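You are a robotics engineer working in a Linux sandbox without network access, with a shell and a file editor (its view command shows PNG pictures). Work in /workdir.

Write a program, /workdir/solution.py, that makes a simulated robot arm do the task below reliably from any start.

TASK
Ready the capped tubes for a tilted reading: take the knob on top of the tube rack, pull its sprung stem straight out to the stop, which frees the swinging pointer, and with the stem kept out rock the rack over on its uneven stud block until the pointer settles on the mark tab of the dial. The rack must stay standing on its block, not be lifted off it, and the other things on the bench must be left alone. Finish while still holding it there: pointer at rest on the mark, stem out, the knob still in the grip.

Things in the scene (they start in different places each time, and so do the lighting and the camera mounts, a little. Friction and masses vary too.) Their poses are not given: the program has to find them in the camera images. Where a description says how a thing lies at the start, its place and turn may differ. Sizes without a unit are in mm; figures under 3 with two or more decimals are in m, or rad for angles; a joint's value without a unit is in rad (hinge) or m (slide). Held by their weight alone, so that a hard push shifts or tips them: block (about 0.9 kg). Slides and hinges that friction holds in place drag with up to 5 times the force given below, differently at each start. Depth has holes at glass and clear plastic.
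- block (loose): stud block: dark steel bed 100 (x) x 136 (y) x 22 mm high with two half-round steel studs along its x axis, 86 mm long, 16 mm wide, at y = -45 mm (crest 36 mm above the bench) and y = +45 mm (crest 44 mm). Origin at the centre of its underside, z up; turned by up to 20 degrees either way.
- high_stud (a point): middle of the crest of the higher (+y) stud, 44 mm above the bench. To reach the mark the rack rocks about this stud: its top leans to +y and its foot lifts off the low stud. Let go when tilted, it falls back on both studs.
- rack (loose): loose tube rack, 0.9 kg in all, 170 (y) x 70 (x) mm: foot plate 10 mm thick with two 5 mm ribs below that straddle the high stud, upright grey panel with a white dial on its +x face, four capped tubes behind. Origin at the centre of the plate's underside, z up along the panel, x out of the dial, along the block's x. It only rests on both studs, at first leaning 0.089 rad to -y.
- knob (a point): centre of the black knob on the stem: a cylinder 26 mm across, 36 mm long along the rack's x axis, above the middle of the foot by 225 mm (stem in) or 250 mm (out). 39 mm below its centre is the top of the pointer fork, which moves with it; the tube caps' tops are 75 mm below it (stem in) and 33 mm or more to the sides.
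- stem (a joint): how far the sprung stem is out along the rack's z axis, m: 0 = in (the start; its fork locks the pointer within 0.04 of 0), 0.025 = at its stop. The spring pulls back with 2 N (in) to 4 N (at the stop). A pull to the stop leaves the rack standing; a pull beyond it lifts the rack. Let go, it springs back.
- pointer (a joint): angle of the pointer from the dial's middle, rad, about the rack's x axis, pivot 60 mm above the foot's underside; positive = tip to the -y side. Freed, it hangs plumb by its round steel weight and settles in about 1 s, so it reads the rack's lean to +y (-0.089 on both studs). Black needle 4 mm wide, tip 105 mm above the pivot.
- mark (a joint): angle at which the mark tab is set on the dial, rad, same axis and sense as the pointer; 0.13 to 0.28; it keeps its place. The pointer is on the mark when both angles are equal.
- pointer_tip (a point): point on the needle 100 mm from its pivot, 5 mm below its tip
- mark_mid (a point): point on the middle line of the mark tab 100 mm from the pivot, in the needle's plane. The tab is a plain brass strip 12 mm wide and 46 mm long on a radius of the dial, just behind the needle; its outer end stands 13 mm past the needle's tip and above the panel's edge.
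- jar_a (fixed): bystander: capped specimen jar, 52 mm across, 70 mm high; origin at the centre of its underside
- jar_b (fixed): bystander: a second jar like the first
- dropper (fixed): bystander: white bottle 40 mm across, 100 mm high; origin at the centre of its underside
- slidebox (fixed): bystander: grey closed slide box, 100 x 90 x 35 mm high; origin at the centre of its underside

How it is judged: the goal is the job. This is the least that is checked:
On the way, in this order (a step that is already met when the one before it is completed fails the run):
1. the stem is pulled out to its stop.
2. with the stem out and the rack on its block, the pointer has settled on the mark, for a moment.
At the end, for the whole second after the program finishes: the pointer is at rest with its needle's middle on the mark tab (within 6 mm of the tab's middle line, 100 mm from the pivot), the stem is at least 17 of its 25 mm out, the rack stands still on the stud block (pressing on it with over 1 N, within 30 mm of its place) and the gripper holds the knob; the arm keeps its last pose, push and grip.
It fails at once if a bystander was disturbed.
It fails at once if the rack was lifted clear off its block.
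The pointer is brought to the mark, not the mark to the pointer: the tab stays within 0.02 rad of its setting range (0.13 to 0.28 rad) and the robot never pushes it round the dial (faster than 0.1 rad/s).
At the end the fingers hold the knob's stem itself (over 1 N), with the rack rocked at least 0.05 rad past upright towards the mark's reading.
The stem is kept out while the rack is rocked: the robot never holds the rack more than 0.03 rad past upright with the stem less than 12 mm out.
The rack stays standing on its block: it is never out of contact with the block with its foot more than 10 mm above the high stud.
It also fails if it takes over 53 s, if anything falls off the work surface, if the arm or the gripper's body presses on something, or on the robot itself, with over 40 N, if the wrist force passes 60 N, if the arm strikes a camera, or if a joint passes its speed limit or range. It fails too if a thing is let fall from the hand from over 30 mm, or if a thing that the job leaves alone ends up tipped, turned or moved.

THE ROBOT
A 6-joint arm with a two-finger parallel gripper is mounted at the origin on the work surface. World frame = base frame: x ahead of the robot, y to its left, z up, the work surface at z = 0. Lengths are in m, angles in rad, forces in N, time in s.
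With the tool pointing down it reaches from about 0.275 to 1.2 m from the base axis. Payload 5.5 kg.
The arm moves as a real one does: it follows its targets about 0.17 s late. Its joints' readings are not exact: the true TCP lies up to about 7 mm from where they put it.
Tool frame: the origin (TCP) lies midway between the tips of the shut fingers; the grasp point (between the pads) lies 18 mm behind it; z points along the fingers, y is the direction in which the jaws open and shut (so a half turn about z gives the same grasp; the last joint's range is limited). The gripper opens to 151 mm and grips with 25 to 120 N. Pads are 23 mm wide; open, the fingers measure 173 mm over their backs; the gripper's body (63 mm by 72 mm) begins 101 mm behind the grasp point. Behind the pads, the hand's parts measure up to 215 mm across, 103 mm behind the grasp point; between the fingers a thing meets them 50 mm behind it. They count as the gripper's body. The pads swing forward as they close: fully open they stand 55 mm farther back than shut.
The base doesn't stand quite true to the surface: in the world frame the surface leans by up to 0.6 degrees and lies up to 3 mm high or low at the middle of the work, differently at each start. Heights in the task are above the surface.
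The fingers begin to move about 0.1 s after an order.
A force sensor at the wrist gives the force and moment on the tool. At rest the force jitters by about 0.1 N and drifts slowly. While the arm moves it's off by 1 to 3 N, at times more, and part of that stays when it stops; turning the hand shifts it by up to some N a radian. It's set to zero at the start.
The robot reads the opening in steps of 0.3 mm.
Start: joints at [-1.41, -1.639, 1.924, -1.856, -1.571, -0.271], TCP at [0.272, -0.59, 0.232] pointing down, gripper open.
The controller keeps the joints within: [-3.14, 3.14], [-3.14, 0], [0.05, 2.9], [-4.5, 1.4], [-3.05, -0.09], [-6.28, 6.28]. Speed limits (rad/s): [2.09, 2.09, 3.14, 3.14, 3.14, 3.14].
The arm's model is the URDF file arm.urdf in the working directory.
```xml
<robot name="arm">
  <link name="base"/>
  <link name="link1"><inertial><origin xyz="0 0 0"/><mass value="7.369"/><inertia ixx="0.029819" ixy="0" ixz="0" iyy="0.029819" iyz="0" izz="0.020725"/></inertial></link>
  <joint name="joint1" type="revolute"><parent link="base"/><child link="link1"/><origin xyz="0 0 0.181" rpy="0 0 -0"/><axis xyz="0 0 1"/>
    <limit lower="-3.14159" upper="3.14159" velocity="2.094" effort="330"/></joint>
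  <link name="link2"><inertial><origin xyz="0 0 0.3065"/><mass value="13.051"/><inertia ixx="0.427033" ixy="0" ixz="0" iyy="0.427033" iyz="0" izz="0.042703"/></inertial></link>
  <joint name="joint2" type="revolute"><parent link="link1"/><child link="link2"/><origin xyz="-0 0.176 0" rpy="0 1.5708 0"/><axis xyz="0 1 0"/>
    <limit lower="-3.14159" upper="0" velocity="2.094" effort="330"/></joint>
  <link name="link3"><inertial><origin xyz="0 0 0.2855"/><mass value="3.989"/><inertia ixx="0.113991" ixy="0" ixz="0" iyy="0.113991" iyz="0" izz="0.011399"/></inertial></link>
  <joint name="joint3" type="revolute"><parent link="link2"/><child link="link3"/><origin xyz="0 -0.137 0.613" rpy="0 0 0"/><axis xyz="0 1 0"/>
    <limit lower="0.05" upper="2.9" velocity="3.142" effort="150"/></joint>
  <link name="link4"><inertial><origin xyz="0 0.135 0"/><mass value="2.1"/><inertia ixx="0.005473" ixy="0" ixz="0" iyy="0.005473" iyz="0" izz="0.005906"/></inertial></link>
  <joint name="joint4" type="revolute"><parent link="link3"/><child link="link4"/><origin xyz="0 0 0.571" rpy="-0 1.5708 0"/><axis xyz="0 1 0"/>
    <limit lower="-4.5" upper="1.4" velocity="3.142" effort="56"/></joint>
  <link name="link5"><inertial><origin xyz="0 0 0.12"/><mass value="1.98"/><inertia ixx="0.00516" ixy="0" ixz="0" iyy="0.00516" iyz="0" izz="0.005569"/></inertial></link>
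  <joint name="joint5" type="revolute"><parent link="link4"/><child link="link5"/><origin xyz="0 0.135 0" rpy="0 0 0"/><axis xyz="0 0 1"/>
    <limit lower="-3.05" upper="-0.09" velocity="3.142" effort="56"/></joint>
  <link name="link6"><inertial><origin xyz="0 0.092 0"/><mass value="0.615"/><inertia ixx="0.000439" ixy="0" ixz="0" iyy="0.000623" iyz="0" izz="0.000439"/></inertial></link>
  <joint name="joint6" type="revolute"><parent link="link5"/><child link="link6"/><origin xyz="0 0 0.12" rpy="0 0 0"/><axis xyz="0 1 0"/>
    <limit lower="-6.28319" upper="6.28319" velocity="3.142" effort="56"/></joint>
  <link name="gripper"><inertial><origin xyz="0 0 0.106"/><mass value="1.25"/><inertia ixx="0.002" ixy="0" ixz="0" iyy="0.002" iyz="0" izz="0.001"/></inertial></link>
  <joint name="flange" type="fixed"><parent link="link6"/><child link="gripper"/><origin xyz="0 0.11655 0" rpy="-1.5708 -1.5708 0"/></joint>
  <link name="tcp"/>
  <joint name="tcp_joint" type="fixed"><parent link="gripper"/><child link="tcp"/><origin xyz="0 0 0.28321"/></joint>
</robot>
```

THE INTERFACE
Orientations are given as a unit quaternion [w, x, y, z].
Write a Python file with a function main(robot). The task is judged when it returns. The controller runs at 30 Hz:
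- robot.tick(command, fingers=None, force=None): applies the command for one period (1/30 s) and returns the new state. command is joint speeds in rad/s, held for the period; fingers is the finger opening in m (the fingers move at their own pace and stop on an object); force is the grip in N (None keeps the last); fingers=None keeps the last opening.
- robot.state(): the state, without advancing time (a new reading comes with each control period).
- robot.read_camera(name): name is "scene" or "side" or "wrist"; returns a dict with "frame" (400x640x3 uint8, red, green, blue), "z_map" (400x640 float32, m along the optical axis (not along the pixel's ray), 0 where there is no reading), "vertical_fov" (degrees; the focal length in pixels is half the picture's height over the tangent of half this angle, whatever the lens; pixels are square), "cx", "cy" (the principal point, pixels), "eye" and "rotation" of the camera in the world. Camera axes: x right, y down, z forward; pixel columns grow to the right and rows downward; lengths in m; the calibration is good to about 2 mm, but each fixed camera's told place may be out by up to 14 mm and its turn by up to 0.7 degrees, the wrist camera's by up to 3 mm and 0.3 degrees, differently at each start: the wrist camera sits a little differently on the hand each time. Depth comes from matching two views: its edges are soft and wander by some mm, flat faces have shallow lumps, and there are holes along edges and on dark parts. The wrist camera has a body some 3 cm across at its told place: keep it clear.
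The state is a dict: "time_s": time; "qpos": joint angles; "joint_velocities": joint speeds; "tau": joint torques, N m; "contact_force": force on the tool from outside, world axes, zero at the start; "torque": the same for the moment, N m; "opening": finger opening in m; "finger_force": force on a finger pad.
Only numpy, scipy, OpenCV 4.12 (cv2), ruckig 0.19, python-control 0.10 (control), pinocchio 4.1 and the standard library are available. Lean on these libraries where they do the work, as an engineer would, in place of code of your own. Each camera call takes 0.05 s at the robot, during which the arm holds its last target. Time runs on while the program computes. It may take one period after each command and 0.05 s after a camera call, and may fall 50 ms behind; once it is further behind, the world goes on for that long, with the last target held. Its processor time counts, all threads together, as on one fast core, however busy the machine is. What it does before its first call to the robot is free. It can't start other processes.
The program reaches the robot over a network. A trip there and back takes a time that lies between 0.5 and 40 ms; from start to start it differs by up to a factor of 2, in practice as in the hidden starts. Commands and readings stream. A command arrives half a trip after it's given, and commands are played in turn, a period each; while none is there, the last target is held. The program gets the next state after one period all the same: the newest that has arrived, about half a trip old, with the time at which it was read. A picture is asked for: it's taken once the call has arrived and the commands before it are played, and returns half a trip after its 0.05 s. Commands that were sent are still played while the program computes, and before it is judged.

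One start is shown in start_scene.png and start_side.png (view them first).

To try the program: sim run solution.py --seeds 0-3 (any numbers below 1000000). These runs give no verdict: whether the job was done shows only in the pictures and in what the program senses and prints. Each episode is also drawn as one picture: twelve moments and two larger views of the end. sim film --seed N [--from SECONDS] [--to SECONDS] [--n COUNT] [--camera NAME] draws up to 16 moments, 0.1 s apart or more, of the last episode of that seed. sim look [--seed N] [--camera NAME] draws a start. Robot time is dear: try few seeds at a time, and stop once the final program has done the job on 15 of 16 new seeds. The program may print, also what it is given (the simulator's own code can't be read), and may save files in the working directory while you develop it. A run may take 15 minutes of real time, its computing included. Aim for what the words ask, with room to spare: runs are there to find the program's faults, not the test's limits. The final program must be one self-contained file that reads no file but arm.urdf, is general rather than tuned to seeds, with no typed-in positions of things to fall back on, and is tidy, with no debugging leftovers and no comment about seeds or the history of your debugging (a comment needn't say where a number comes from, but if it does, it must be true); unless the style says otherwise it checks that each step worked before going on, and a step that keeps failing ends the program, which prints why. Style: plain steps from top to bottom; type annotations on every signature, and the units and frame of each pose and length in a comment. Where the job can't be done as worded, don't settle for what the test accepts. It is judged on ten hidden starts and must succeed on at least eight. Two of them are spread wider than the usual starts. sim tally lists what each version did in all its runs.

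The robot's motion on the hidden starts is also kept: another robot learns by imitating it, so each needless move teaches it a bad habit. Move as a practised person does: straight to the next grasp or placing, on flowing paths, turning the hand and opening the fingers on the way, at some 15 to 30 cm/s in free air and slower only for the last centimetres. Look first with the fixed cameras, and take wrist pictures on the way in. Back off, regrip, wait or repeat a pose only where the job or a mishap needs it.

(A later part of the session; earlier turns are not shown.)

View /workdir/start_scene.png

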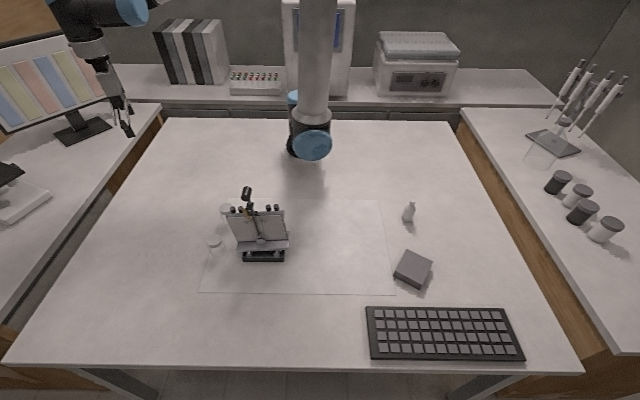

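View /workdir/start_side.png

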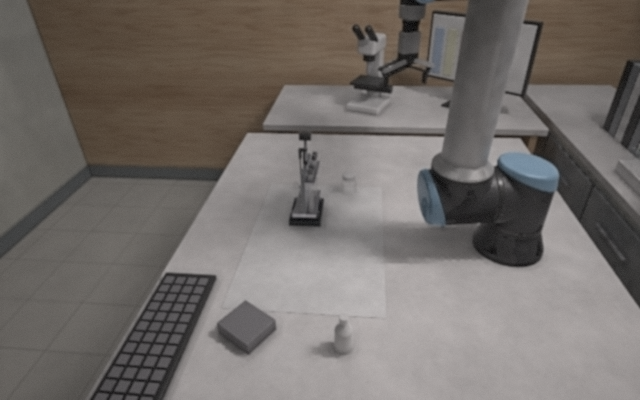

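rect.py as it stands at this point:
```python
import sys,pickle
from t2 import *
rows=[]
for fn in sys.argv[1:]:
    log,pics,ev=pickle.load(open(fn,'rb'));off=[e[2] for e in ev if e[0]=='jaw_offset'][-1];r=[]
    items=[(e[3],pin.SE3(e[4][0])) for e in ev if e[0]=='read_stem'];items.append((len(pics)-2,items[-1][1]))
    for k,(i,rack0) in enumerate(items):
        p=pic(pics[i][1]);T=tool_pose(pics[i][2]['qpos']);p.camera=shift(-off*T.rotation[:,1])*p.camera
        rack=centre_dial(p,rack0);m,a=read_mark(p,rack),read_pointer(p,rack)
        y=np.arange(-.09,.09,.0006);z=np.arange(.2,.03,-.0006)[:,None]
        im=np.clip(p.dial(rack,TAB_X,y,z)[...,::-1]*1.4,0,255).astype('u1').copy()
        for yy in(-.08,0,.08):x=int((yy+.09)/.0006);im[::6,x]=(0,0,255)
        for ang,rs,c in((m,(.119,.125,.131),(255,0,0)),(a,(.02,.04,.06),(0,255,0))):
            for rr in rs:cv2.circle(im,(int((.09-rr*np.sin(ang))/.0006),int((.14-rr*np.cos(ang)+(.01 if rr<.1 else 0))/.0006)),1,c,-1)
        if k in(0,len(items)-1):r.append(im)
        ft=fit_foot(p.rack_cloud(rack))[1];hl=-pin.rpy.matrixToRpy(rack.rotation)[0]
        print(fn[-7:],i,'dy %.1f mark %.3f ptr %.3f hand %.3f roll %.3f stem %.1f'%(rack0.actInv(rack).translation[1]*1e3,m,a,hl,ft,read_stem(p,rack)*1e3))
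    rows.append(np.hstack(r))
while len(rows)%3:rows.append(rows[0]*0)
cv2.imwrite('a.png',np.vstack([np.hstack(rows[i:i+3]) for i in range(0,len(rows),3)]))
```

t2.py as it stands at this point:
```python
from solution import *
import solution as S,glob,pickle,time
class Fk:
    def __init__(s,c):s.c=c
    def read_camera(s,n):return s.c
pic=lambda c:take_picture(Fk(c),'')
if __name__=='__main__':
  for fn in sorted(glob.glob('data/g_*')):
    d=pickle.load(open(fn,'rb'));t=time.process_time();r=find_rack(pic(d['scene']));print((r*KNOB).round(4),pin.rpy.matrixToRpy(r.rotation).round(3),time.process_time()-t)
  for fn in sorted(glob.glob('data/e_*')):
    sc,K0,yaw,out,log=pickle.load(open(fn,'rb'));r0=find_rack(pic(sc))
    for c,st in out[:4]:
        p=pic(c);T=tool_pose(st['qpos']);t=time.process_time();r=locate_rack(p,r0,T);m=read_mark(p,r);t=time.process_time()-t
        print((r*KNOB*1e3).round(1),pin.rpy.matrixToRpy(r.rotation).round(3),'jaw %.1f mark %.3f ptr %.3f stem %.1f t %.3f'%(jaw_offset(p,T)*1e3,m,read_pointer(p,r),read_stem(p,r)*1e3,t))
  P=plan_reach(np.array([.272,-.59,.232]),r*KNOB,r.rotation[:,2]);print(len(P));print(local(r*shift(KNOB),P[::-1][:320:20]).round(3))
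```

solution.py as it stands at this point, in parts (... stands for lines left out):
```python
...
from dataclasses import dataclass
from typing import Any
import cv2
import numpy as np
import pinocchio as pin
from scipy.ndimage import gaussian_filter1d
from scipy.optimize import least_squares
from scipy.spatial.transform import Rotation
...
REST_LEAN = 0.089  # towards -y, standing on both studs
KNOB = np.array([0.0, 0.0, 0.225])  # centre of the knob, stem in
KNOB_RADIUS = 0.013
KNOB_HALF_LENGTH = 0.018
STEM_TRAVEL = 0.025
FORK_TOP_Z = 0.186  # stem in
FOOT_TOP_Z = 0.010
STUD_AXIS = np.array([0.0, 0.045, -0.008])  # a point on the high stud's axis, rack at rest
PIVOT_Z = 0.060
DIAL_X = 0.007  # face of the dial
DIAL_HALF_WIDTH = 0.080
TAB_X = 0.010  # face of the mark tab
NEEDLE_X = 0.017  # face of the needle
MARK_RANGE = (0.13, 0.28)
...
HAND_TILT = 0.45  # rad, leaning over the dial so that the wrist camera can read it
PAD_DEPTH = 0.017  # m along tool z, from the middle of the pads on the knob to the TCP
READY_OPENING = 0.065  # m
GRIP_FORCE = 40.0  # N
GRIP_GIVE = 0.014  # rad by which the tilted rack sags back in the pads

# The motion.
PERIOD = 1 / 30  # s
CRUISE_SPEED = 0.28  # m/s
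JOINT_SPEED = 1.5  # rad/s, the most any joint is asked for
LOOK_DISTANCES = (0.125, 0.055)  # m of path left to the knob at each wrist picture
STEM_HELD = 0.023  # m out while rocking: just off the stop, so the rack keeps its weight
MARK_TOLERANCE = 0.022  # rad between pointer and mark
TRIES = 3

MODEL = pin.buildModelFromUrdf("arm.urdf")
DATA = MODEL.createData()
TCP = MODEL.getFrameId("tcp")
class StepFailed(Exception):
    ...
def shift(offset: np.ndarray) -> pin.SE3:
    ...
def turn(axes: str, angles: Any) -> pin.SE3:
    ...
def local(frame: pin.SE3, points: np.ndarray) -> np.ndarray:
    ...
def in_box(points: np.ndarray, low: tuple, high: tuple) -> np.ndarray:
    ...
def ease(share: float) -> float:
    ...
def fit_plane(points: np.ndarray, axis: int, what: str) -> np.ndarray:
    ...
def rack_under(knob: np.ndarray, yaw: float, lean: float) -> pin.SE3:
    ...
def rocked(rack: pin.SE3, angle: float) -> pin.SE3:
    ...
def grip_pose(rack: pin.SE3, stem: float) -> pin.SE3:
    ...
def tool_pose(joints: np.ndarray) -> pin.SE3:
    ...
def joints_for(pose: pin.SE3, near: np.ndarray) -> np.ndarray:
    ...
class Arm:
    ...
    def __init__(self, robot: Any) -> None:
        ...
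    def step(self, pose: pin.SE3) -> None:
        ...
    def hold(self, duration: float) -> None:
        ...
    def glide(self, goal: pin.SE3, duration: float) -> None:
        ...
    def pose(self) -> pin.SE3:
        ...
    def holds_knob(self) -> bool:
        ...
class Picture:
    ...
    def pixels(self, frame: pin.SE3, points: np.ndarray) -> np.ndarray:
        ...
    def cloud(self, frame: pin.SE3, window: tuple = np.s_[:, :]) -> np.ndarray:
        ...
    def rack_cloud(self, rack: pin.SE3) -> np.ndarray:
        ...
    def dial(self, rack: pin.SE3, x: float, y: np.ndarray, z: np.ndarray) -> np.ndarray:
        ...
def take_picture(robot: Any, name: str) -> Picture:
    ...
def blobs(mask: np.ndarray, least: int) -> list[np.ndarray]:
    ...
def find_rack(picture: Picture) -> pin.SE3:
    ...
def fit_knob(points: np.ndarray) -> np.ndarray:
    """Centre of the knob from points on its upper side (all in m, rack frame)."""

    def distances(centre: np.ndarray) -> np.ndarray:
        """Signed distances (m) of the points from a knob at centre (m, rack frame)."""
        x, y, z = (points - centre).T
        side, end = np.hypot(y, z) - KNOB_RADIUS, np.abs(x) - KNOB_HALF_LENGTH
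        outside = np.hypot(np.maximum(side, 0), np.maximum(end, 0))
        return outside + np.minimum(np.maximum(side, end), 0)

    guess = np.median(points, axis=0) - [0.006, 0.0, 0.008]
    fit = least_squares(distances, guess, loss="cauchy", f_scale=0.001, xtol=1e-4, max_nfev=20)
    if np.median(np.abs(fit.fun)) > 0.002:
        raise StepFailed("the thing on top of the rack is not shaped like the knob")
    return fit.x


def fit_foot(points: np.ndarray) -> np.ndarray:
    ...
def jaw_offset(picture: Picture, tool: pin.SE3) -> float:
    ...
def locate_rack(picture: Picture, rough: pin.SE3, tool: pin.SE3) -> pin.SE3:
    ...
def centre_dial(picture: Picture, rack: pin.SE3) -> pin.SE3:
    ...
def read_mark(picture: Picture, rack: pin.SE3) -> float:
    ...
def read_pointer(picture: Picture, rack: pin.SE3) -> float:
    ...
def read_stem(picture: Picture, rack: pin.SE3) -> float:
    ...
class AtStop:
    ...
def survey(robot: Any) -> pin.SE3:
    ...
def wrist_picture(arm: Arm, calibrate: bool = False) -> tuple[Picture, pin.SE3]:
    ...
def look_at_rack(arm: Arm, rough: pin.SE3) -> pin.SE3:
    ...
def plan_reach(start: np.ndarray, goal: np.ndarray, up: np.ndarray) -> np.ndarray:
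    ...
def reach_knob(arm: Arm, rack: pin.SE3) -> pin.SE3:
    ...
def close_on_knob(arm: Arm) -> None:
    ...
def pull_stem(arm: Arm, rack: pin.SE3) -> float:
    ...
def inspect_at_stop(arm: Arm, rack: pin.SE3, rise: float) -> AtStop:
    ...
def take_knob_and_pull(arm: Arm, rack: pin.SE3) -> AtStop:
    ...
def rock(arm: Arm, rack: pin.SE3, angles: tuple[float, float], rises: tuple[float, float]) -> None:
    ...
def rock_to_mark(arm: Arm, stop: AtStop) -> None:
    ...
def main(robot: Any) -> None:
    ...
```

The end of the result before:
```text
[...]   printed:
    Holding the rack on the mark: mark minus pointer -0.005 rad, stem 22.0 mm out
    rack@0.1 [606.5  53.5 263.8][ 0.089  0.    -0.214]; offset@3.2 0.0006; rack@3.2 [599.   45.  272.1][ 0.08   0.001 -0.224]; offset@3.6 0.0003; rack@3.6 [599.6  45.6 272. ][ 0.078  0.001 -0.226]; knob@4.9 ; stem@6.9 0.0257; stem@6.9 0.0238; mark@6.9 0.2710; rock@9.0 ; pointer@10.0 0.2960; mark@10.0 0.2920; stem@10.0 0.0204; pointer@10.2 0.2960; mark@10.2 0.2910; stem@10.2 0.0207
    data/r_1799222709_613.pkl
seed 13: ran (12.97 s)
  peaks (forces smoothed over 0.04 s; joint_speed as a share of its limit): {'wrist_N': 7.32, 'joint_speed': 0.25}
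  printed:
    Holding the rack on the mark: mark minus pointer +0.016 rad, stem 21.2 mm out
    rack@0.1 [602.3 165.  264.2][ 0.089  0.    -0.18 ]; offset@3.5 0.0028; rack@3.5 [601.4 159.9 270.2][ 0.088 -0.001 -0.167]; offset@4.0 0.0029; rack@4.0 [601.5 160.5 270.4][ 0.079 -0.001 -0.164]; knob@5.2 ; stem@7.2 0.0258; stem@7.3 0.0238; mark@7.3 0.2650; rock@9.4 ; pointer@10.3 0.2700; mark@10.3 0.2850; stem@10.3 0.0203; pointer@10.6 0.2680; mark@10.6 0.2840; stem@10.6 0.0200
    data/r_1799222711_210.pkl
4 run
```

```bash
cd /workdir; sed -i 's/^STEM_HELD = 0.023 /STEM_HELD = 0.0235 /' solution.py; mv data/r_* old/
cat solution.py wrap.txt > fault.py; cat >> fault.py <<'E'
_lr=locate_rack;_n=[0]
def locate_rack(p,r,t):
    _n[0]+=1;x=_lr(p,r if _n[0]!=3 else shift([0,0,-.04])*r,t)
    return shift([0,0,.04])*x if _n[0]==2 else x
_ia=inspect_at_stop
def inspect_at_stop(*a):
    s=_ia(*a);s.mark-=.07;return s
E
sim run fault.py --seeds 20; mv data/r_* old/; awk 'length>100{print FILENAME": "FNR}' solution.py
```

```text
seed 20: ran (20.21 s)
  peaks (forces smoothed over 0.04 s; joint_speed as a share of its limit): {'wrist_N': 7.36, 'joint_speed': 0.28}
  printed:
    close_on_knob FAILED the fingers closed to 0 mm, not on the knob
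    Letting go: the fingers closed to 0 mm, not on the knob
    Holding the rack on the mark: mark minus pointer +0.004 rad, stem 22.7 mm out
    rack@0.1 [477.7  73.3 261.4][ 0.089  0.    -0.   ]; offset@3.1 0.0015; rack@3.1 [469.2  70.6 270.7][ 0.073 -0.002  0.018]; offset@3.5 0.0009; rack@3.5 [470.1  70.8 310.7][ 0.077 -0.002  0.017]; offset@9.2 0.0014; rack@9.2 [469.7  70.3 271. ][ 0.081 -0.002  0.019]; offset@9.7 0.0013; rack@9.7 [469.9  71.1 270.6][ 0.075 -0.001  0.016]; knob@10.9 ; stem@12.9 0.0258; stem@13.0 0.0238; mark@13.0 0.2360; rock@14.6 ; pointer@15.6 0.1840; mark@15.6 0.2470; stem@15.6 0.0216; pointer@15.8 0.1840; mark@15.8 0.2470; stem@15.8 0.0217; rock@16.7 ; pointer@17.6 0.2480; mark@17.6 0.2520; stem@17.6 0.0216; pointer@17.8 0.2480; mark@17.8 0.2520; stem@17.8 0.0215
    data/r_1799222740_182.pkl
seed 20 drawn, picture: /workdir/pics/film_20_20.png
1 run
```

```bash
cd /workdir; sed -n '1,55p;350,600p' solution.py
```

```text
"""Pull the tube rack's stem out and rock the rack until its pointer is on the mark.

Units: m, rad, N, s. Frames:
  world  the robot's base frame.
  tool   origin at the TCP, z along the fingers, y across the jaws, camera on the +x side.
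  rack   origin at the centre of the foot's underside, x out of the dial, z up the stem.
"""
from dataclasses import dataclass
from typing import Any

import cv2
import numpy as np
import pinocchio as pin
from scipy.ndimage import gaussian_filter1d
from scipy.optimize import least_squares
from scipy.spatial.transform import Rotation

# The rack: lengths in m in the rack frame, angles in rad about its x axis.
REST_LEAN = 0.089  # towards -y, standing on both studs
KNOB = np.array([0.0, 0.0, 0.225])  # centre of the knob, stem in
KNOB_RADIUS = 0.013
KNOB_HALF_LENGTH = 0.018
STEM_TRAVEL = 0.025
FORK_TOP_Z = 0.186  # stem in
FOOT_TOP_Z = 0.010
STUD_AXIS = np.array([0.0, 0.045, -0.008])  # a point on the high stud's axis, rack at rest
PIVOT_Z = 0.060
DIAL_X = 0.007  # face of the dial
DIAL_HALF_WIDTH = 0.080
TAB_X = 0.010  # face of the mark tab
NEEDLE_X = 0.017  # face of the needle
MARK_RANGE = (0.13, 0.28)

# The hand.
HAND_TILT = 0.45  # rad, leaning over the dial so that the wrist camera can read it
PAD_DEPTH = 0.017  # m along tool z, from the middle of the pads on the knob to the TCP
READY_OPENING = 0.065  # m
GRIP_FORCE = 40.0  # N
GRIP_GIVE = 0.014  # rad by which the tilted rack sags back in the pads

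# The motion.
PERIOD = 1 / 30  # s
CRUISE_SPEED = 0.28  # m/s
JOINT_SPEED = 1.5  # rad/s, the most any joint is asked for
LOOK_DISTANCES = (0.125, 0.055)  # m of path left to the knob at each wrist picture
STEM_HELD = 0.0235  # m out while rocking: just off the stop, so the rack keeps its weight
MARK_TOLERANCE = 0.022  # rad between pointer and mark
TRIES = 3

MODEL = pin.buildModelFromUrdf("arm.urdf")
DATA = MODEL.createData()
TCP = MODEL.getFrameId("tcp")


class StepFailed(Exception):
    points = picture.rack_cloud(rack)  # m, rack
    fork = points[in_box(points, (0.008, -0.006, 0.175), (0.018, 0.006, 0.222))]
    if len(fork) < 10:
        raise StepFailed("cannot see the pointer fork")
    foot_top = fit_foot(points) @ [0.022, 0.0, 1.0]  # m, rack z
    return float(np.median(fork[:, 2]) - foot_top) - (FORK_TOP_Z - FOOT_TOP_Z)


# ------------------------------------------------------------------ the steps


@dataclass
class AtStop:
    """What was measured with the stem at its stop and the rack still on both studs."""

    rack: pin.SE3  # pose in the world
    rise: float  # m along rack z, by which the hand had risen
    stem: float  # m out, as the wrist camera reads it
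    mark: float  # rad on the dial


def survey(robot: Any) -> pin.SE3:
    """Rough rack pose (world), from the scene camera."""
    for _ in range(TRIES):
        try:
            return find_rack(take_picture(robot, "scene"))
        except StepFailed as failure:
            reason = failure
    raise reason


def wrist_picture(arm: Arm, calibrate: bool = False) -> tuple[Picture, pin.SE3]:
    """Wrist picture, and the tool pose (world) at which it was taken.

    The camera's told place is corrected sideways; calibrate measures that on the open jaws.
    """
    picture = take_picture(arm.robot, "wrist")
    tool = picture.camera * arm.mount.inverse()  # world
    if calibrate:
        arm.mount_error = jaw_offset(picture, tool)
    picture.camera = tool * shift([0.0, -arm.mount_error, 0.0]) * arm.mount
    return picture, tool


def look_at_rack(arm: Arm, rough: pin.SE3) -> pin.SE3:
    """Exact rack pose (world) from the wrist camera, given a rough one; stops only to retry."""
    for _ in range(TRIES):
        try:
            picture, tool = wrist_picture(arm, calibrate=True)
            return locate_rack(picture, rough, tool)
        except StepFailed as failure:
            reason = failure
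            arm.hold(0.3)
    raise reason


def plan_reach(start: np.ndarray, goal: np.ndarray, up: np.ndarray) -> np.ndarray:
    """Points 1 mm apart on an arc from start to goal (m, world) that ends coming down along up."""
    span = np.linalg.norm(np.cross(goal - start, up))  # m sideways
    rise = min(1.0, span / 0.3)
    over = goal + up * (0.1 + 0.09 * rise)
    controls = np.array([start, start + 0.3 * (over - start) + [0, 0, 0.12 * rise],
                         over, over, goal + up * 0.1, goal])
    t = np.linspace(0, 1, 400)[:, None]
    curve = sum(weight * t**k * (1 - t)**(5 - k) * controls[k]
                for k, weight in enumerate((1, 5, 10, 10, 5, 1)))
    along = np.r_[0, np.cumsum(np.linalg.norm(np.diff(curve, axis=0), axis=1))]  # m
    even = np.linspace(0, along[-1], round(along[-1] / 0.001) + 1)
    return np.stack([np.interp(even, along, column) for column in curve.T], axis=1)


def reach_knob(arm: Arm, rack: pin.SE3) -> pin.SE3:
    """Sweep the open jaws down around the knob, steering by wrist pictures on the way in.

    Takes the rough rack pose (world); returns the exact one (world).
    """
    start, goal = tool_pose(arm.target), grip_pose(rack, 0.0)  # world
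    path = plan_reach(start.translation, goal.translation, rack.rotation[:, 2])  # m, world
    to_go = np.linspace(0.0, 0.001 * (len(path) - 1), len(path))  # m
    twist = pin.log3(goal.rotation.T @ start.rotation)  # rad, tool frame at the goal
    left, speed = to_go[-1], 0.0  # m, m/s
    looks = list(LOOK_DISTANCES)
    # The correction of the goal (tool frame) is faded from old to new over a stretch of path.
    old = new = fix = pin.SE3.Identity()
    fade_from = left  # m to go
    arm.fingers = READY_OPENING
    while left > 0:
        speed = min(CRUISE_SPEED, speed + 0.6 * PERIOD, np.sqrt(2 * 0.14 * left) + 0.003)
        left = max(0.0, left - speed * PERIOD)
        place = np.array([np.interp(left, to_go, column[::-1]) for column in path.T])  # m, world
        unturned = ease((left - 0.12) / max(to_go[-1] - 0.12, 0.01))
        fix = pin.SE3.Interpolate(old, new, ease((fade_from - left) / (0.6 * fade_from)))
        arm.step(pin.SE3(goal.rotation @ pin.exp3(twist * unturned), place) * fix)
        if looks and left <= looks[0]:
            looks.pop(0)
            rack = look_at_rack(arm, rack)
            old, new, fade_from = fix, goal.actInv(grip_pose(rack, 0.0)), left
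    return rack


def close_on_knob(arm: Arm) -> None:
    """Close the fingers and wait until they press on the knob."""
    arm.fingers = 0.0
    for _ in range(round(2.0 / PERIOD)):
        arm.hold(PERIOD)
        if arm.holds_knob():
            arm.hold(0.1)
            return
    raise StepFailed(f"the fingers closed to {arm.state['opening'] * 1000:.0f} mm, not on the knob")


def pull_stem(arm: Arm, rack: pin.SE3) -> float:
    """Pull the stem of rack (a pose in the world) until its stop is felt.

    Returns how far (m, along rack z) the hand had risen at the stop.
    """
    up = rack.rotation[:, 2]  # world
    seat = grip_pose(rack, 0.0).translation  # m, world
    creep_from, creep = STEM_TRAVEL - 0.001, 0.003  # m, m/s
    asked, speed = 0.0, 0.0  # m, m/s
    spring = []  # N, the pull felt during the last stretch before the stop
    while asked < STEM_TRAVEL + 0.005:
        braking = np.sqrt(2 * 0.05 * max(creep_from - asked - speed * PERIOD, 0) + creep**2)  # m/s
        speed = min(speed + 0.15 * PERIOD, braking)
        asked += speed * PERIOD
        arm.step(grip_pose(rack, asked))
        risen = float((arm.pose().translation - seat) @ up)  # m
        pull = -float(np.dot(arm.state["contact_force"], up))  # N
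        if risen > STEM_TRAVEL - 0.0005 and spring and pull > np.median(spring) + 1.0:
            arm.step(grip_pose(rack, risen - 0.0005))  # the arm lags: call back the rest
            return risen
        if risen > STEM_TRAVEL - 0.005:
            spring.append(pull)
    raise StepFailed("the stem's stop was not felt")


def inspect_at_stop(arm: Arm, rack: pin.SE3, rise: float) -> AtStop:
    """See that the stem is out and read the mark; rack is a pose (world), rise the hand's (m)."""
    for _ in range(TRIES):
        try:
            picture, _ = wrist_picture(arm)
            stem = read_stem(picture, rack)  # m
            if stem < STEM_TRAVEL - 0.004:
                raise StepFailed(f"the stem is only {stem * 1000:.0f} mm out")
            mark = read_mark(picture, centre_dial(picture, rack))  # rad
            return AtStop(rack, rise, stem, float(np.clip(mark, *MARK_RANGE)))
        except StepFailed as failure:
            reason = failure
    raise reason


def take_knob_and_pull(arm: Arm, rack: pin.SE3) -> AtStop:
    """Grip the knob of rack (a rough pose in the world) and pull; start over after a miss."""
    for _ in range(TRIES):
        rack = reach_knob(arm, rack)
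        try:
            close_on_knob(arm)
            rise = pull_stem(arm, rack)  # m
            return inspect_at_stop(arm, rack, rise)
        except StepFailed as failure:
            reason = failure
            print(f"Letting go: {failure}")
            arm.glide(grip_pose(rack, 0.0), 0.8)
            arm.fingers = READY_OPENING
            arm.hold(0.7)
            arm.glide(grip_pose(rack, 0.13), 1.2)
    raise reason


def rock(arm: Arm, rack: pin.SE3, angles: tuple[float, float], rises: tuple[float, float]) -> None:
    """Rock rack (its resting pose in the world) about the high stud, from one angle to another.

    angles are in rad from rest; rises are the hand's first and last rise (m, along rack z).
    """
    duration = 0.6 + abs(angles[1] - angles[0]) / 0.25  # s
    steps = round(duration / PERIOD)
    for step in range(1, steps + 1):
        angle = angles[0] + (angles[1] - angles[0]) * ease(step / steps)
        rise = rises[0] + (rises[1] - rises[0]) * ease(step * PERIOD / 0.4)
        arm.step(grip_pose(rocked(rack, angle), rise))
        if not arm.holds_knob():
            raise StepFailed("the knob slipped out of the grip")


def rock_to_mark(arm: Arm, stop: AtStop) -> None:
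    """Rock until the wrist camera shows the pointer at rest on the mark with the stem out."""
    angle = REST_LEAN + stop.mark + GRIP_GIVE  # rad from rest
    rise = stop.rise - (STEM_TRAVEL - STEM_HELD)  # m along rack z
    rock(arm, stop.rack, (0.0, angle), (stop.rise, rise))
    arm.hold(0.7)
    before = None  # rad, the pointer's previous reading
    for _ in range(15):
        arm.hold(0.2)
        picture, _ = wrist_picture(arm)
        tilted = centre_dial(picture, rocked(stop.rack, angle))  # pose in the world
        try:
            pointer = read_pointer(picture, tilted)  # rad
            miss = read_mark(picture, tilted) - pointer  # rad
            stem = STEM_TRAVEL + read_stem(picture, tilted) - stop.stem  # m
        except StepFailed as failure:
            report = str(failure)
            continue
        report = f"mark minus pointer {miss:+.3f} rad, stem {stem * 1000:.1f} mm out"
        settled = before is not None and abs(pointer - before) < 0.008
        before = pointer
        if not settled:
            continue
        # Short of its stop the stem cannot carry the rack, so the rack stands on the block.
        stem_right = 0.020 < stem < STEM_TRAVEL - 0.0005
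        if abs(miss) < MARK_TOLERANCE and stem_right and arm.holds_knob():
            print(f"Holding the rack on the mark: {report}")
            return
        lean = np.clip(angle - REST_LEAN + miss, MARK_RANGE[0] - 0.05, MARK_RANGE[1] + 0.07)  # rad
        new_angle = REST_LEAN + float(lean)  # rad from rest
        new_rise = rise if stem_right else min(rise + STEM_HELD - stem, stop.rise + 0.002)  # m
        rock(arm, stop.rack, (angle, new_angle), (rise, new_rise))
        angle, rise, before = new_angle, new_rise, None
        arm.hold(0.6)
    raise StepFailed(f"the pointer was not seen to settle on the mark ({report})")


def main(robot: Any) -> None:
    """Find the rack, take its knob, pull the stem, rock to the mark and keep holding."""
    arm = Arm(robot)
    try:
        rack = survey(robot)  # pose in the world
        stop = take_knob_and_pull(arm, rack)
        rock_to_mark(arm, stop)
    except StepFailed as failure:
        print(f"Stopped: {failure}")
```

```bash
cd /workdir; python3 - <<'E'
s=open('solution.py').read()
def rep(a,b):
    global s
    assert s.count(a)==1,(a,s.count(a)); s=s.replace(a,b)
rep("    rise = min(1.0, span / 0.3)\n    over = goal + up * (0.1 + 0.09 * rise)\n","    arch = min(1.0, span / 0.3)  # a short reach needs no high arc\n    over = goal + up * (0.1 + 0.09 * arch)  # m, world\n")
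rep("0.12 * rise],\n                         over, over, goal + up * 0.1, goal])","0.12 * arch],\n                         over, over, goal + up * 0.1, goal])  # m, world: a Bezier curve's points")
rep("round(along[-1] / 0.001) + 1)","round(along[-1] / 0.001) + 1)  # m")
rep("(len(path) - 1), len(path))  # m","(len(path) - 1), len(path))  # m from the goal")
rep("[0.006, 0.0, 0.008]","[0.006, 0.0, 0.008]  # m, rack")
rep("exact one (world).\n","refined one (world).\n")
rep("Exact rack pose","Refined rack pose")
rep("a rough one; stops only to retry","a rough one; stops only to retry")
open('solution.py','w').write(s)
E
awk 'length>100{print FNR}' solution.py; cat solution.py wrap.txt > dev.py; sim run dev.py --seeds 100-107 | grep -v "drawn\|rack@\|printed"; python3 rect.py data/r_* | awk '{a[$1]=$0} END{for(k in a)print a[k]}'
cat > sc.py <<'E'
import sys,pickle
from t2 import *
o=[]
for fn in sys.argv[1:]:
    log,pics,ev=pickle.load(open(fn,'rb'));a,b=pic(pics[1][1]),pic(pics[-1][1]);r=pin.SE3(ev[0][2])
    u,v=a.pixels(r,np.array([0,.01,.1])).astype(int);sl=np.s_[v-55:v+50,u-55:u+55]
    t0=[e[1] for e in ev if e[0]=='reach_knob'][-1];F=np.array([s['contact_force'] for _,s in log]);ts=np.array([s['time_s'] for _,s in log])
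    print(fn[-7:],'end force',(F[-25:].mean(0)-F[ts<t0+.1][-1]).round(1),'grip',round(log[-1][1]['finger_force'],1),'t %.1f'%(ts[-1]-1))
    f=lambda x:cv2.resize(x[sl][...,::-1],(480,460),interpolation=cv2.INTER_CUBIC)
    o.append(np.hstack([f(b.colour),f(np.dstack([a.colour[...,1],b.colour[...,1],b.colour[...,1]]))]))
cv2.imwrite('b.png',np.vstack([np.hstack(o[i:i+2]) for i in range(0,len(o),2)]))
E
python3 sc.py data/r_*
```

View /workdir/b.png

```text
seed 100: ran (12.17 s)
  peaks (forces smoothed over 0.04 s; joint_speed as a share of its limit): {'wrist_N': 7.58, 'joint_speed': 0.24}
    Holding the rack on the mark: mark minus pointer +0.014 rad, stem 22.4 mm out
    data/r_1799222773_649.pkl
seed 101: ran (12.69 s)
  peaks (forces smoothed over 0.04 s; joint_speed as a share of its limit): {'wrist_N': 6.75, 'joint_speed': 0.27}
    Holding the rack on the mark: mark minus pointer -0.002 rad, stem 22.4 mm out
    data/r_1799222772_440.pkl
seed 102: ran (12.67 s)
  peaks (forces smoothed over 0.04 s; joint_speed as a share of its limit): {'wrist_N': 6.47, 'joint_speed': 0.27}
    Holding the rack on the mark: mark minus pointer -0.000 rad, stem 21.7 mm out
    data/r_1799222772_416.pkl
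seed 103: ran (11.43 s)
  peaks (forces smoothed over 0.04 s; joint_speed as a share of its limit): {'wrist_N': 7.29, 'joint_speed': 0.3}
    Holding the rack on the mark: mark minus pointer +0.008 rad, stem 21.5 mm out
    data/r_1799222771_928.pkl
seed 104: ran (12.47 s)
  peaks (forces smoothed over 0.04 s; joint_speed as a share of its limit): {'wrist_N': 6.76, 'joint_speed': 0.25}
    Holding the rack on the mark: mark minus pointer +0.001 rad, stem 22.0 mm out
    data/r_1799222783_886.pkl
seed 105: ran (12.27 s)
  peaks (forces smoothed over 0.04 s; joint_speed as a share of its limit): {'wrist_N': 7.13, 'joint_speed': 0.27}
    Holding the rack on the mark: mark minus pointer +0.004 rad, stem 23.4 mm out
    data/r_1799222785_296.pkl
seed 106: ran (12.01 s)
  peaks (forces smoothed over 0.04 s; joint_speed as a share of its limit): {'wrist_N': 6.88, 'joint_speed': 0.26}
    Holding the rack on the mark: mark minus pointer -0.013 rad, stem 22.4 mm out
    data/r_1799222783_502.pkl
seed 107: ran (11.6 s)
  peaks (forces smoothed over 0.04 s; joint_speed as a share of its limit): {'wrist_N': 7.29, 'joint_speed': 0.29}
    Holding the rack on the mark: mark minus pointer +0.004 rad, stem 23.2 mm out
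    data/r_1799222784_663.pkl
8 run
440.pkl 7 dy 0.0 mark 0.303 ptr 0.302 hand 0.308 roll 0.015 stem 21.8
886.pkl 7 dy 0.1 mark 0.242 ptr 0.242 hand 0.251 roll 0.007 stem 21.4
649.pkl 7 dy 0.0 mark 0.242 ptr 0.230 hand 0.249 roll 0.004 stem 22.0
928.pkl 7 dy 0.0 mark 0.262 ptr 0.256 hand 0.273 roll 0.022 stem 22.4
296.pkl 7 dy 0.0 mark 0.230 ptr 0.226 hand 0.225 roll 0.008 stem 23.5
663.pkl 7 dy 0.0 mark 0.164 ptr 0.160 hand 0.173 roll 0.011 stem 22.9
416.pkl 7 dy 0.1 mark 0.302 ptr 0.304 hand 0.301 roll 0.018 stem 21.3
502.pkl 7 dy 0.0 mark 0.193 ptr 0.204 hand 0.194 roll 0.005 stem 21.5
928.pkl end force [ 0.   0.2 -4.3] grip 40.9 t 9.0
416.pkl end force [-0.   0.3 -4.6] grip 40.7 t 10.3
440.pkl end force [ 0.4  0.  -4.7] grip 40.8 t 10.3
649.pkl end force [ 0.   0.2 -4.4] grip 40.8 t 9.8
502.pkl end force [ 0.2  0.5 -4.3] grip 40.8 t 9.6
886.pkl end force [-0.2  0.  -4.3] grip 40.8 t 10.1
663.pkl end force [ 0.3 -0.3 -4.5] grip 40.8 t 9.2
296.pkl end force [ 0.   0.3 -4.5] grip 40.8 t 9.9
```

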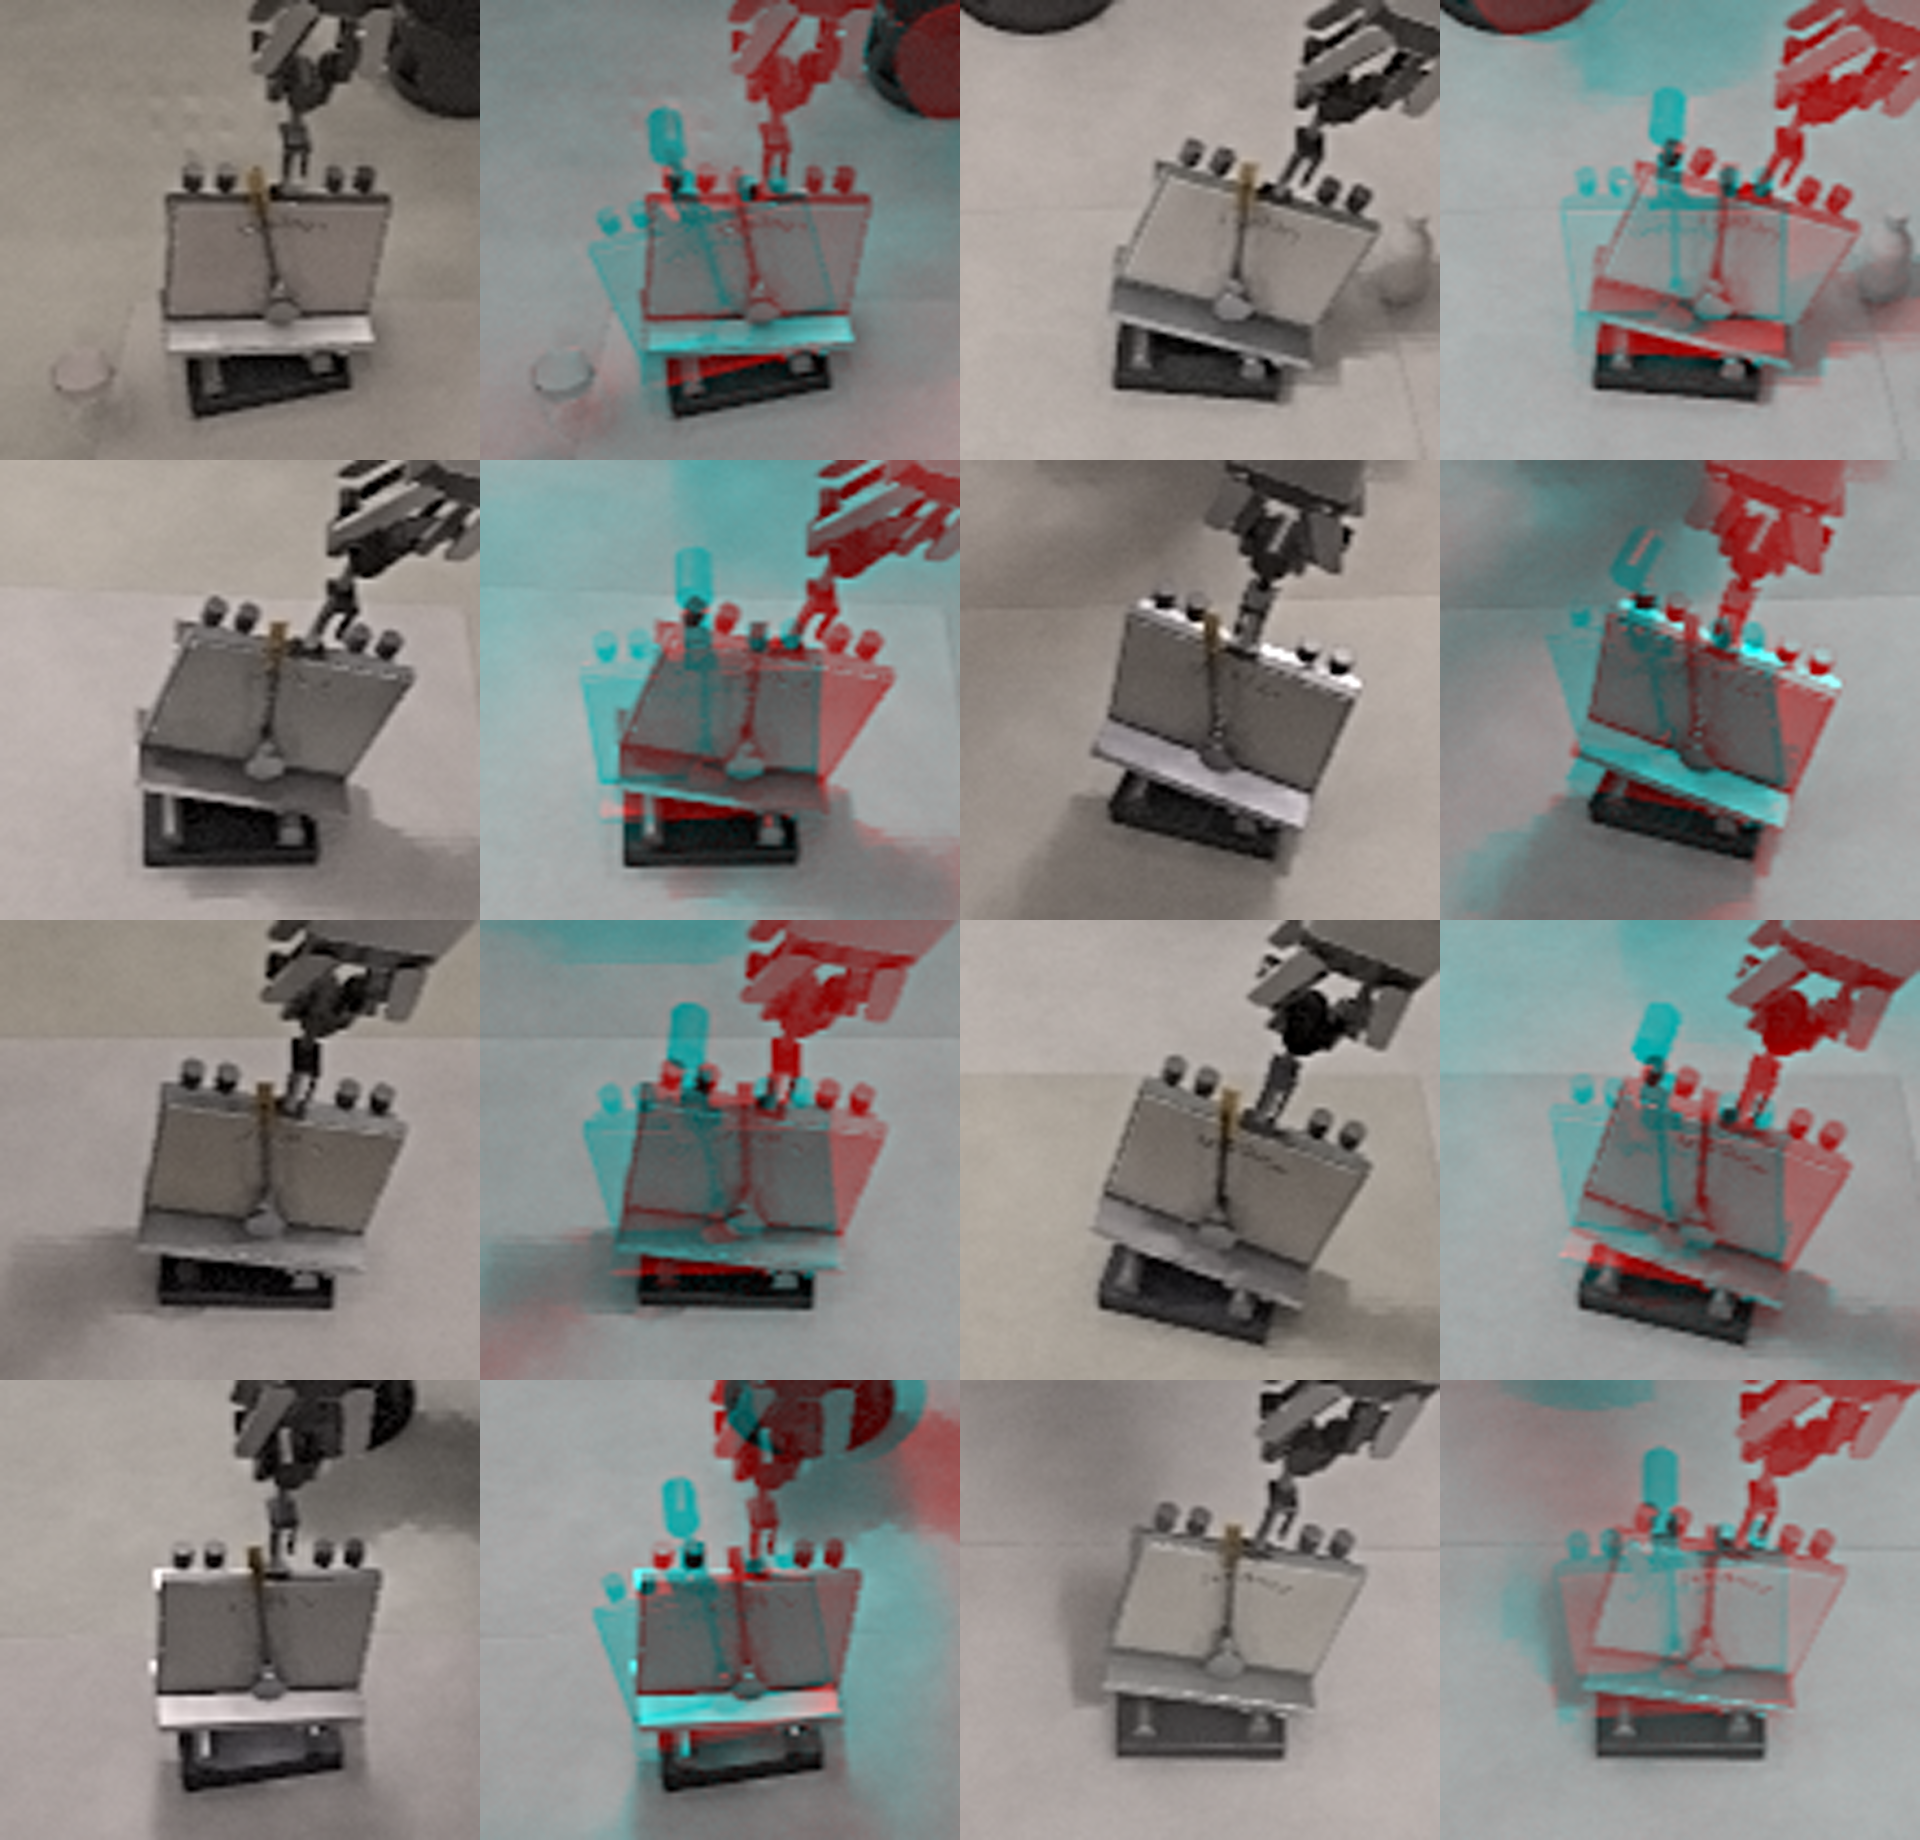

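```bash
cd /workdir; sim run solution.py --seeds 5000-5007 | grep -v "printed"; python3 - <<'E'
import cv2,glob,numpy as np
im=[cv2.imread(f)[675:] for f in sorted(glob.glob('pics/film_*_500?.png'))]
im=[np.hstack([x[:300,150:450],x[50:350,700:1100]]) for x in im]
cv2.imwrite('a.png',np.vstack([np.hstack(im[i:i+2]) for i in range(0,8,2)]))
E
sim tally
```

View /workdir/a.png

```text
seed 5000: ran (10.56 s)
  peaks (forces smoothed over 0.04 s; joint_speed as a share of its limit): {'wrist_N': 7.5, 'joint_speed': 0.25}
    Holding the rack on the mark: mark minus pointer -0.011 rad, stem 22.9 mm out
seed 5001: ran (10.87 s)
  peaks (forces smoothed over 0.04 s; joint_speed as a share of its limit): {'wrist_N': 7.28, 'joint_speed': 0.27}
    Holding the rack on the mark: mark minus pointer -0.001 rad, stem 22.2 mm out
seed 5002: ran (11.67 s)
  peaks (forces smoothed over 0.04 s; joint_speed as a share of its limit): {'wrist_N': 6.84, 'joint_speed': 0.26}
    Holding the rack on the mark: mark minus pointer +0.002 rad, stem 21.5 mm out
seed 5003: ran (10.87 s)
  peaks (forces smoothed over 0.04 s; joint_speed as a share of its limit): {'wrist_N': 7.07, 'joint_speed': 0.25}
    Holding the rack on the mark: mark minus pointer +0.013 rad, stem 22.2 mm out
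seed 5004: ran (10.79 s)
  peaks (forces smoothed over 0.04 s; joint_speed as a share of its limit): {'wrist_N': 7.3, 'joint_speed': 0.27}
    Holding the rack on the mark: mark minus pointer -0.001 rad, stem 22.7 mm out
seed 5005: ran (11.07 s)
  peaks (forces smoothed over 0.04 s; joint_speed as a share of its limit): {'wrist_N': 7.39, 'joint_speed': 0.26}
    Holding the rack on the mark: mark minus pointer +0.003 rad, stem 23.1 mm out
seed 5006: ran (11.17 s)
  peaks (forces smoothed over 0.04 s; joint_speed as a share of its limit): {'wrist_N': 7.13, 'joint_speed': 0.28}
    Holding the rack on the mark: mark minus pointer -0.000 rad, stem 22.8 mm out
seed 5007: ran (11.17 s)
  peaks (forces smoothed over 0.04 s; joint_speed as a share of its limit): {'wrist_N': 7.02, 'joint_speed': 0.26}
    Holding the rack on the mark: mark minus pointer +0.007 rad, stem 23.1 mm out
seed 5000 drawn, picture: /workdir/pics/film_36_5000.png
seed 5001 drawn, picture: /workdir/pics/film_36_5001.png
seed 5002 drawn, picture: /workdir/pics/film_36_5002.png
seed 5003 drawn, picture: /workdir/pics/film_36_5003.png
seed 5004 drawn, picture: /workdir/pics/film_36_5004.png
seed 5005 drawn, picture: /workdir/pics/film_36_5005.png
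seed 5006 drawn, picture: /workdir/pics/film_36_5006.png
seed 5007 drawn, picture: /workdir/pics/film_36_5007.png
8 run
version 1, grab.py: 6 runs, on seeds 0-5; peak wrist force 0 N, highest fall 0 mm
version 2, ex.py: 3 runs, on seeds 0-2; peak wrist force 1 N, highest fall 0 mm
version 3, dev.py: 3 runs, on seeds 0-2; peak wrist force 9 N, highest fall 0 mm
version 4, dev.py: 3 runs, on seeds 3-5; peak wrist force 7 N, highest fall 0 mm
version 5, dev.py: 4 runs, on seeds 10-13; peak wrist force 7 N, highest fall 0 mm
version 6, fault.py: 1 runs, on seeds 20; peak wrist force 7 N, highest fall 0 mm
version 7, dev.py: 8 runs, on seeds 100-107; peak wrist force 8 N, highest fall 0 mm
version 8, solution.py as it stands: 8 runs, on seeds 5000-5007; peak wrist force 8 N, highest fall 0 mm
```

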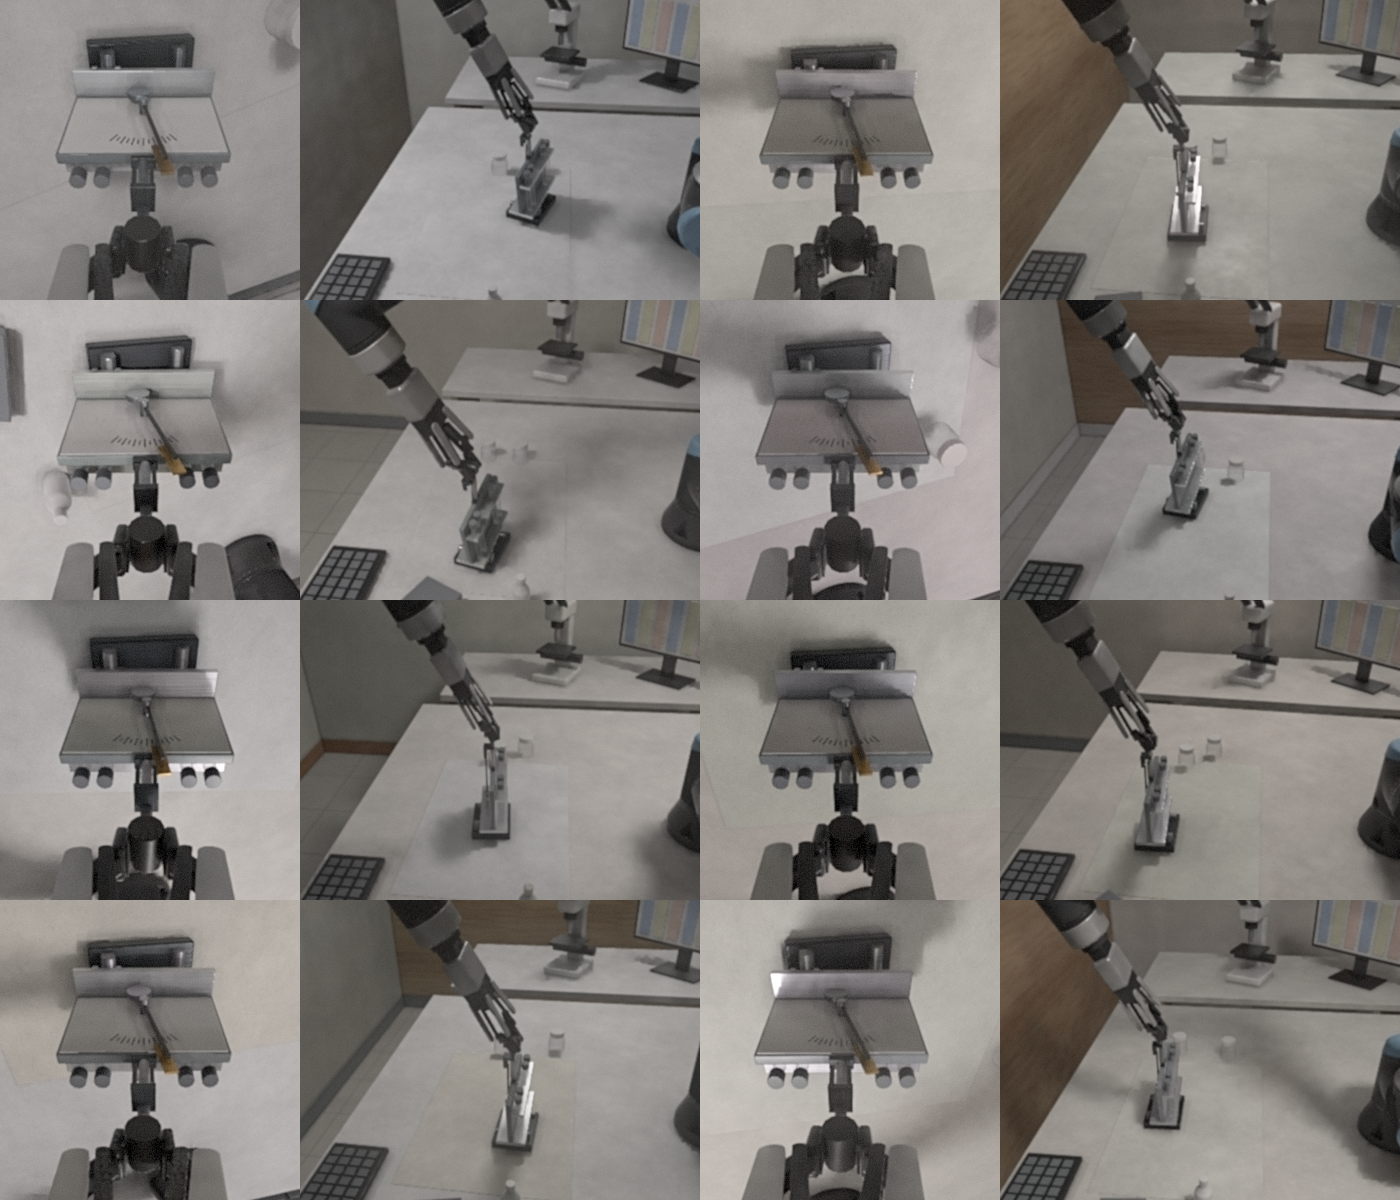

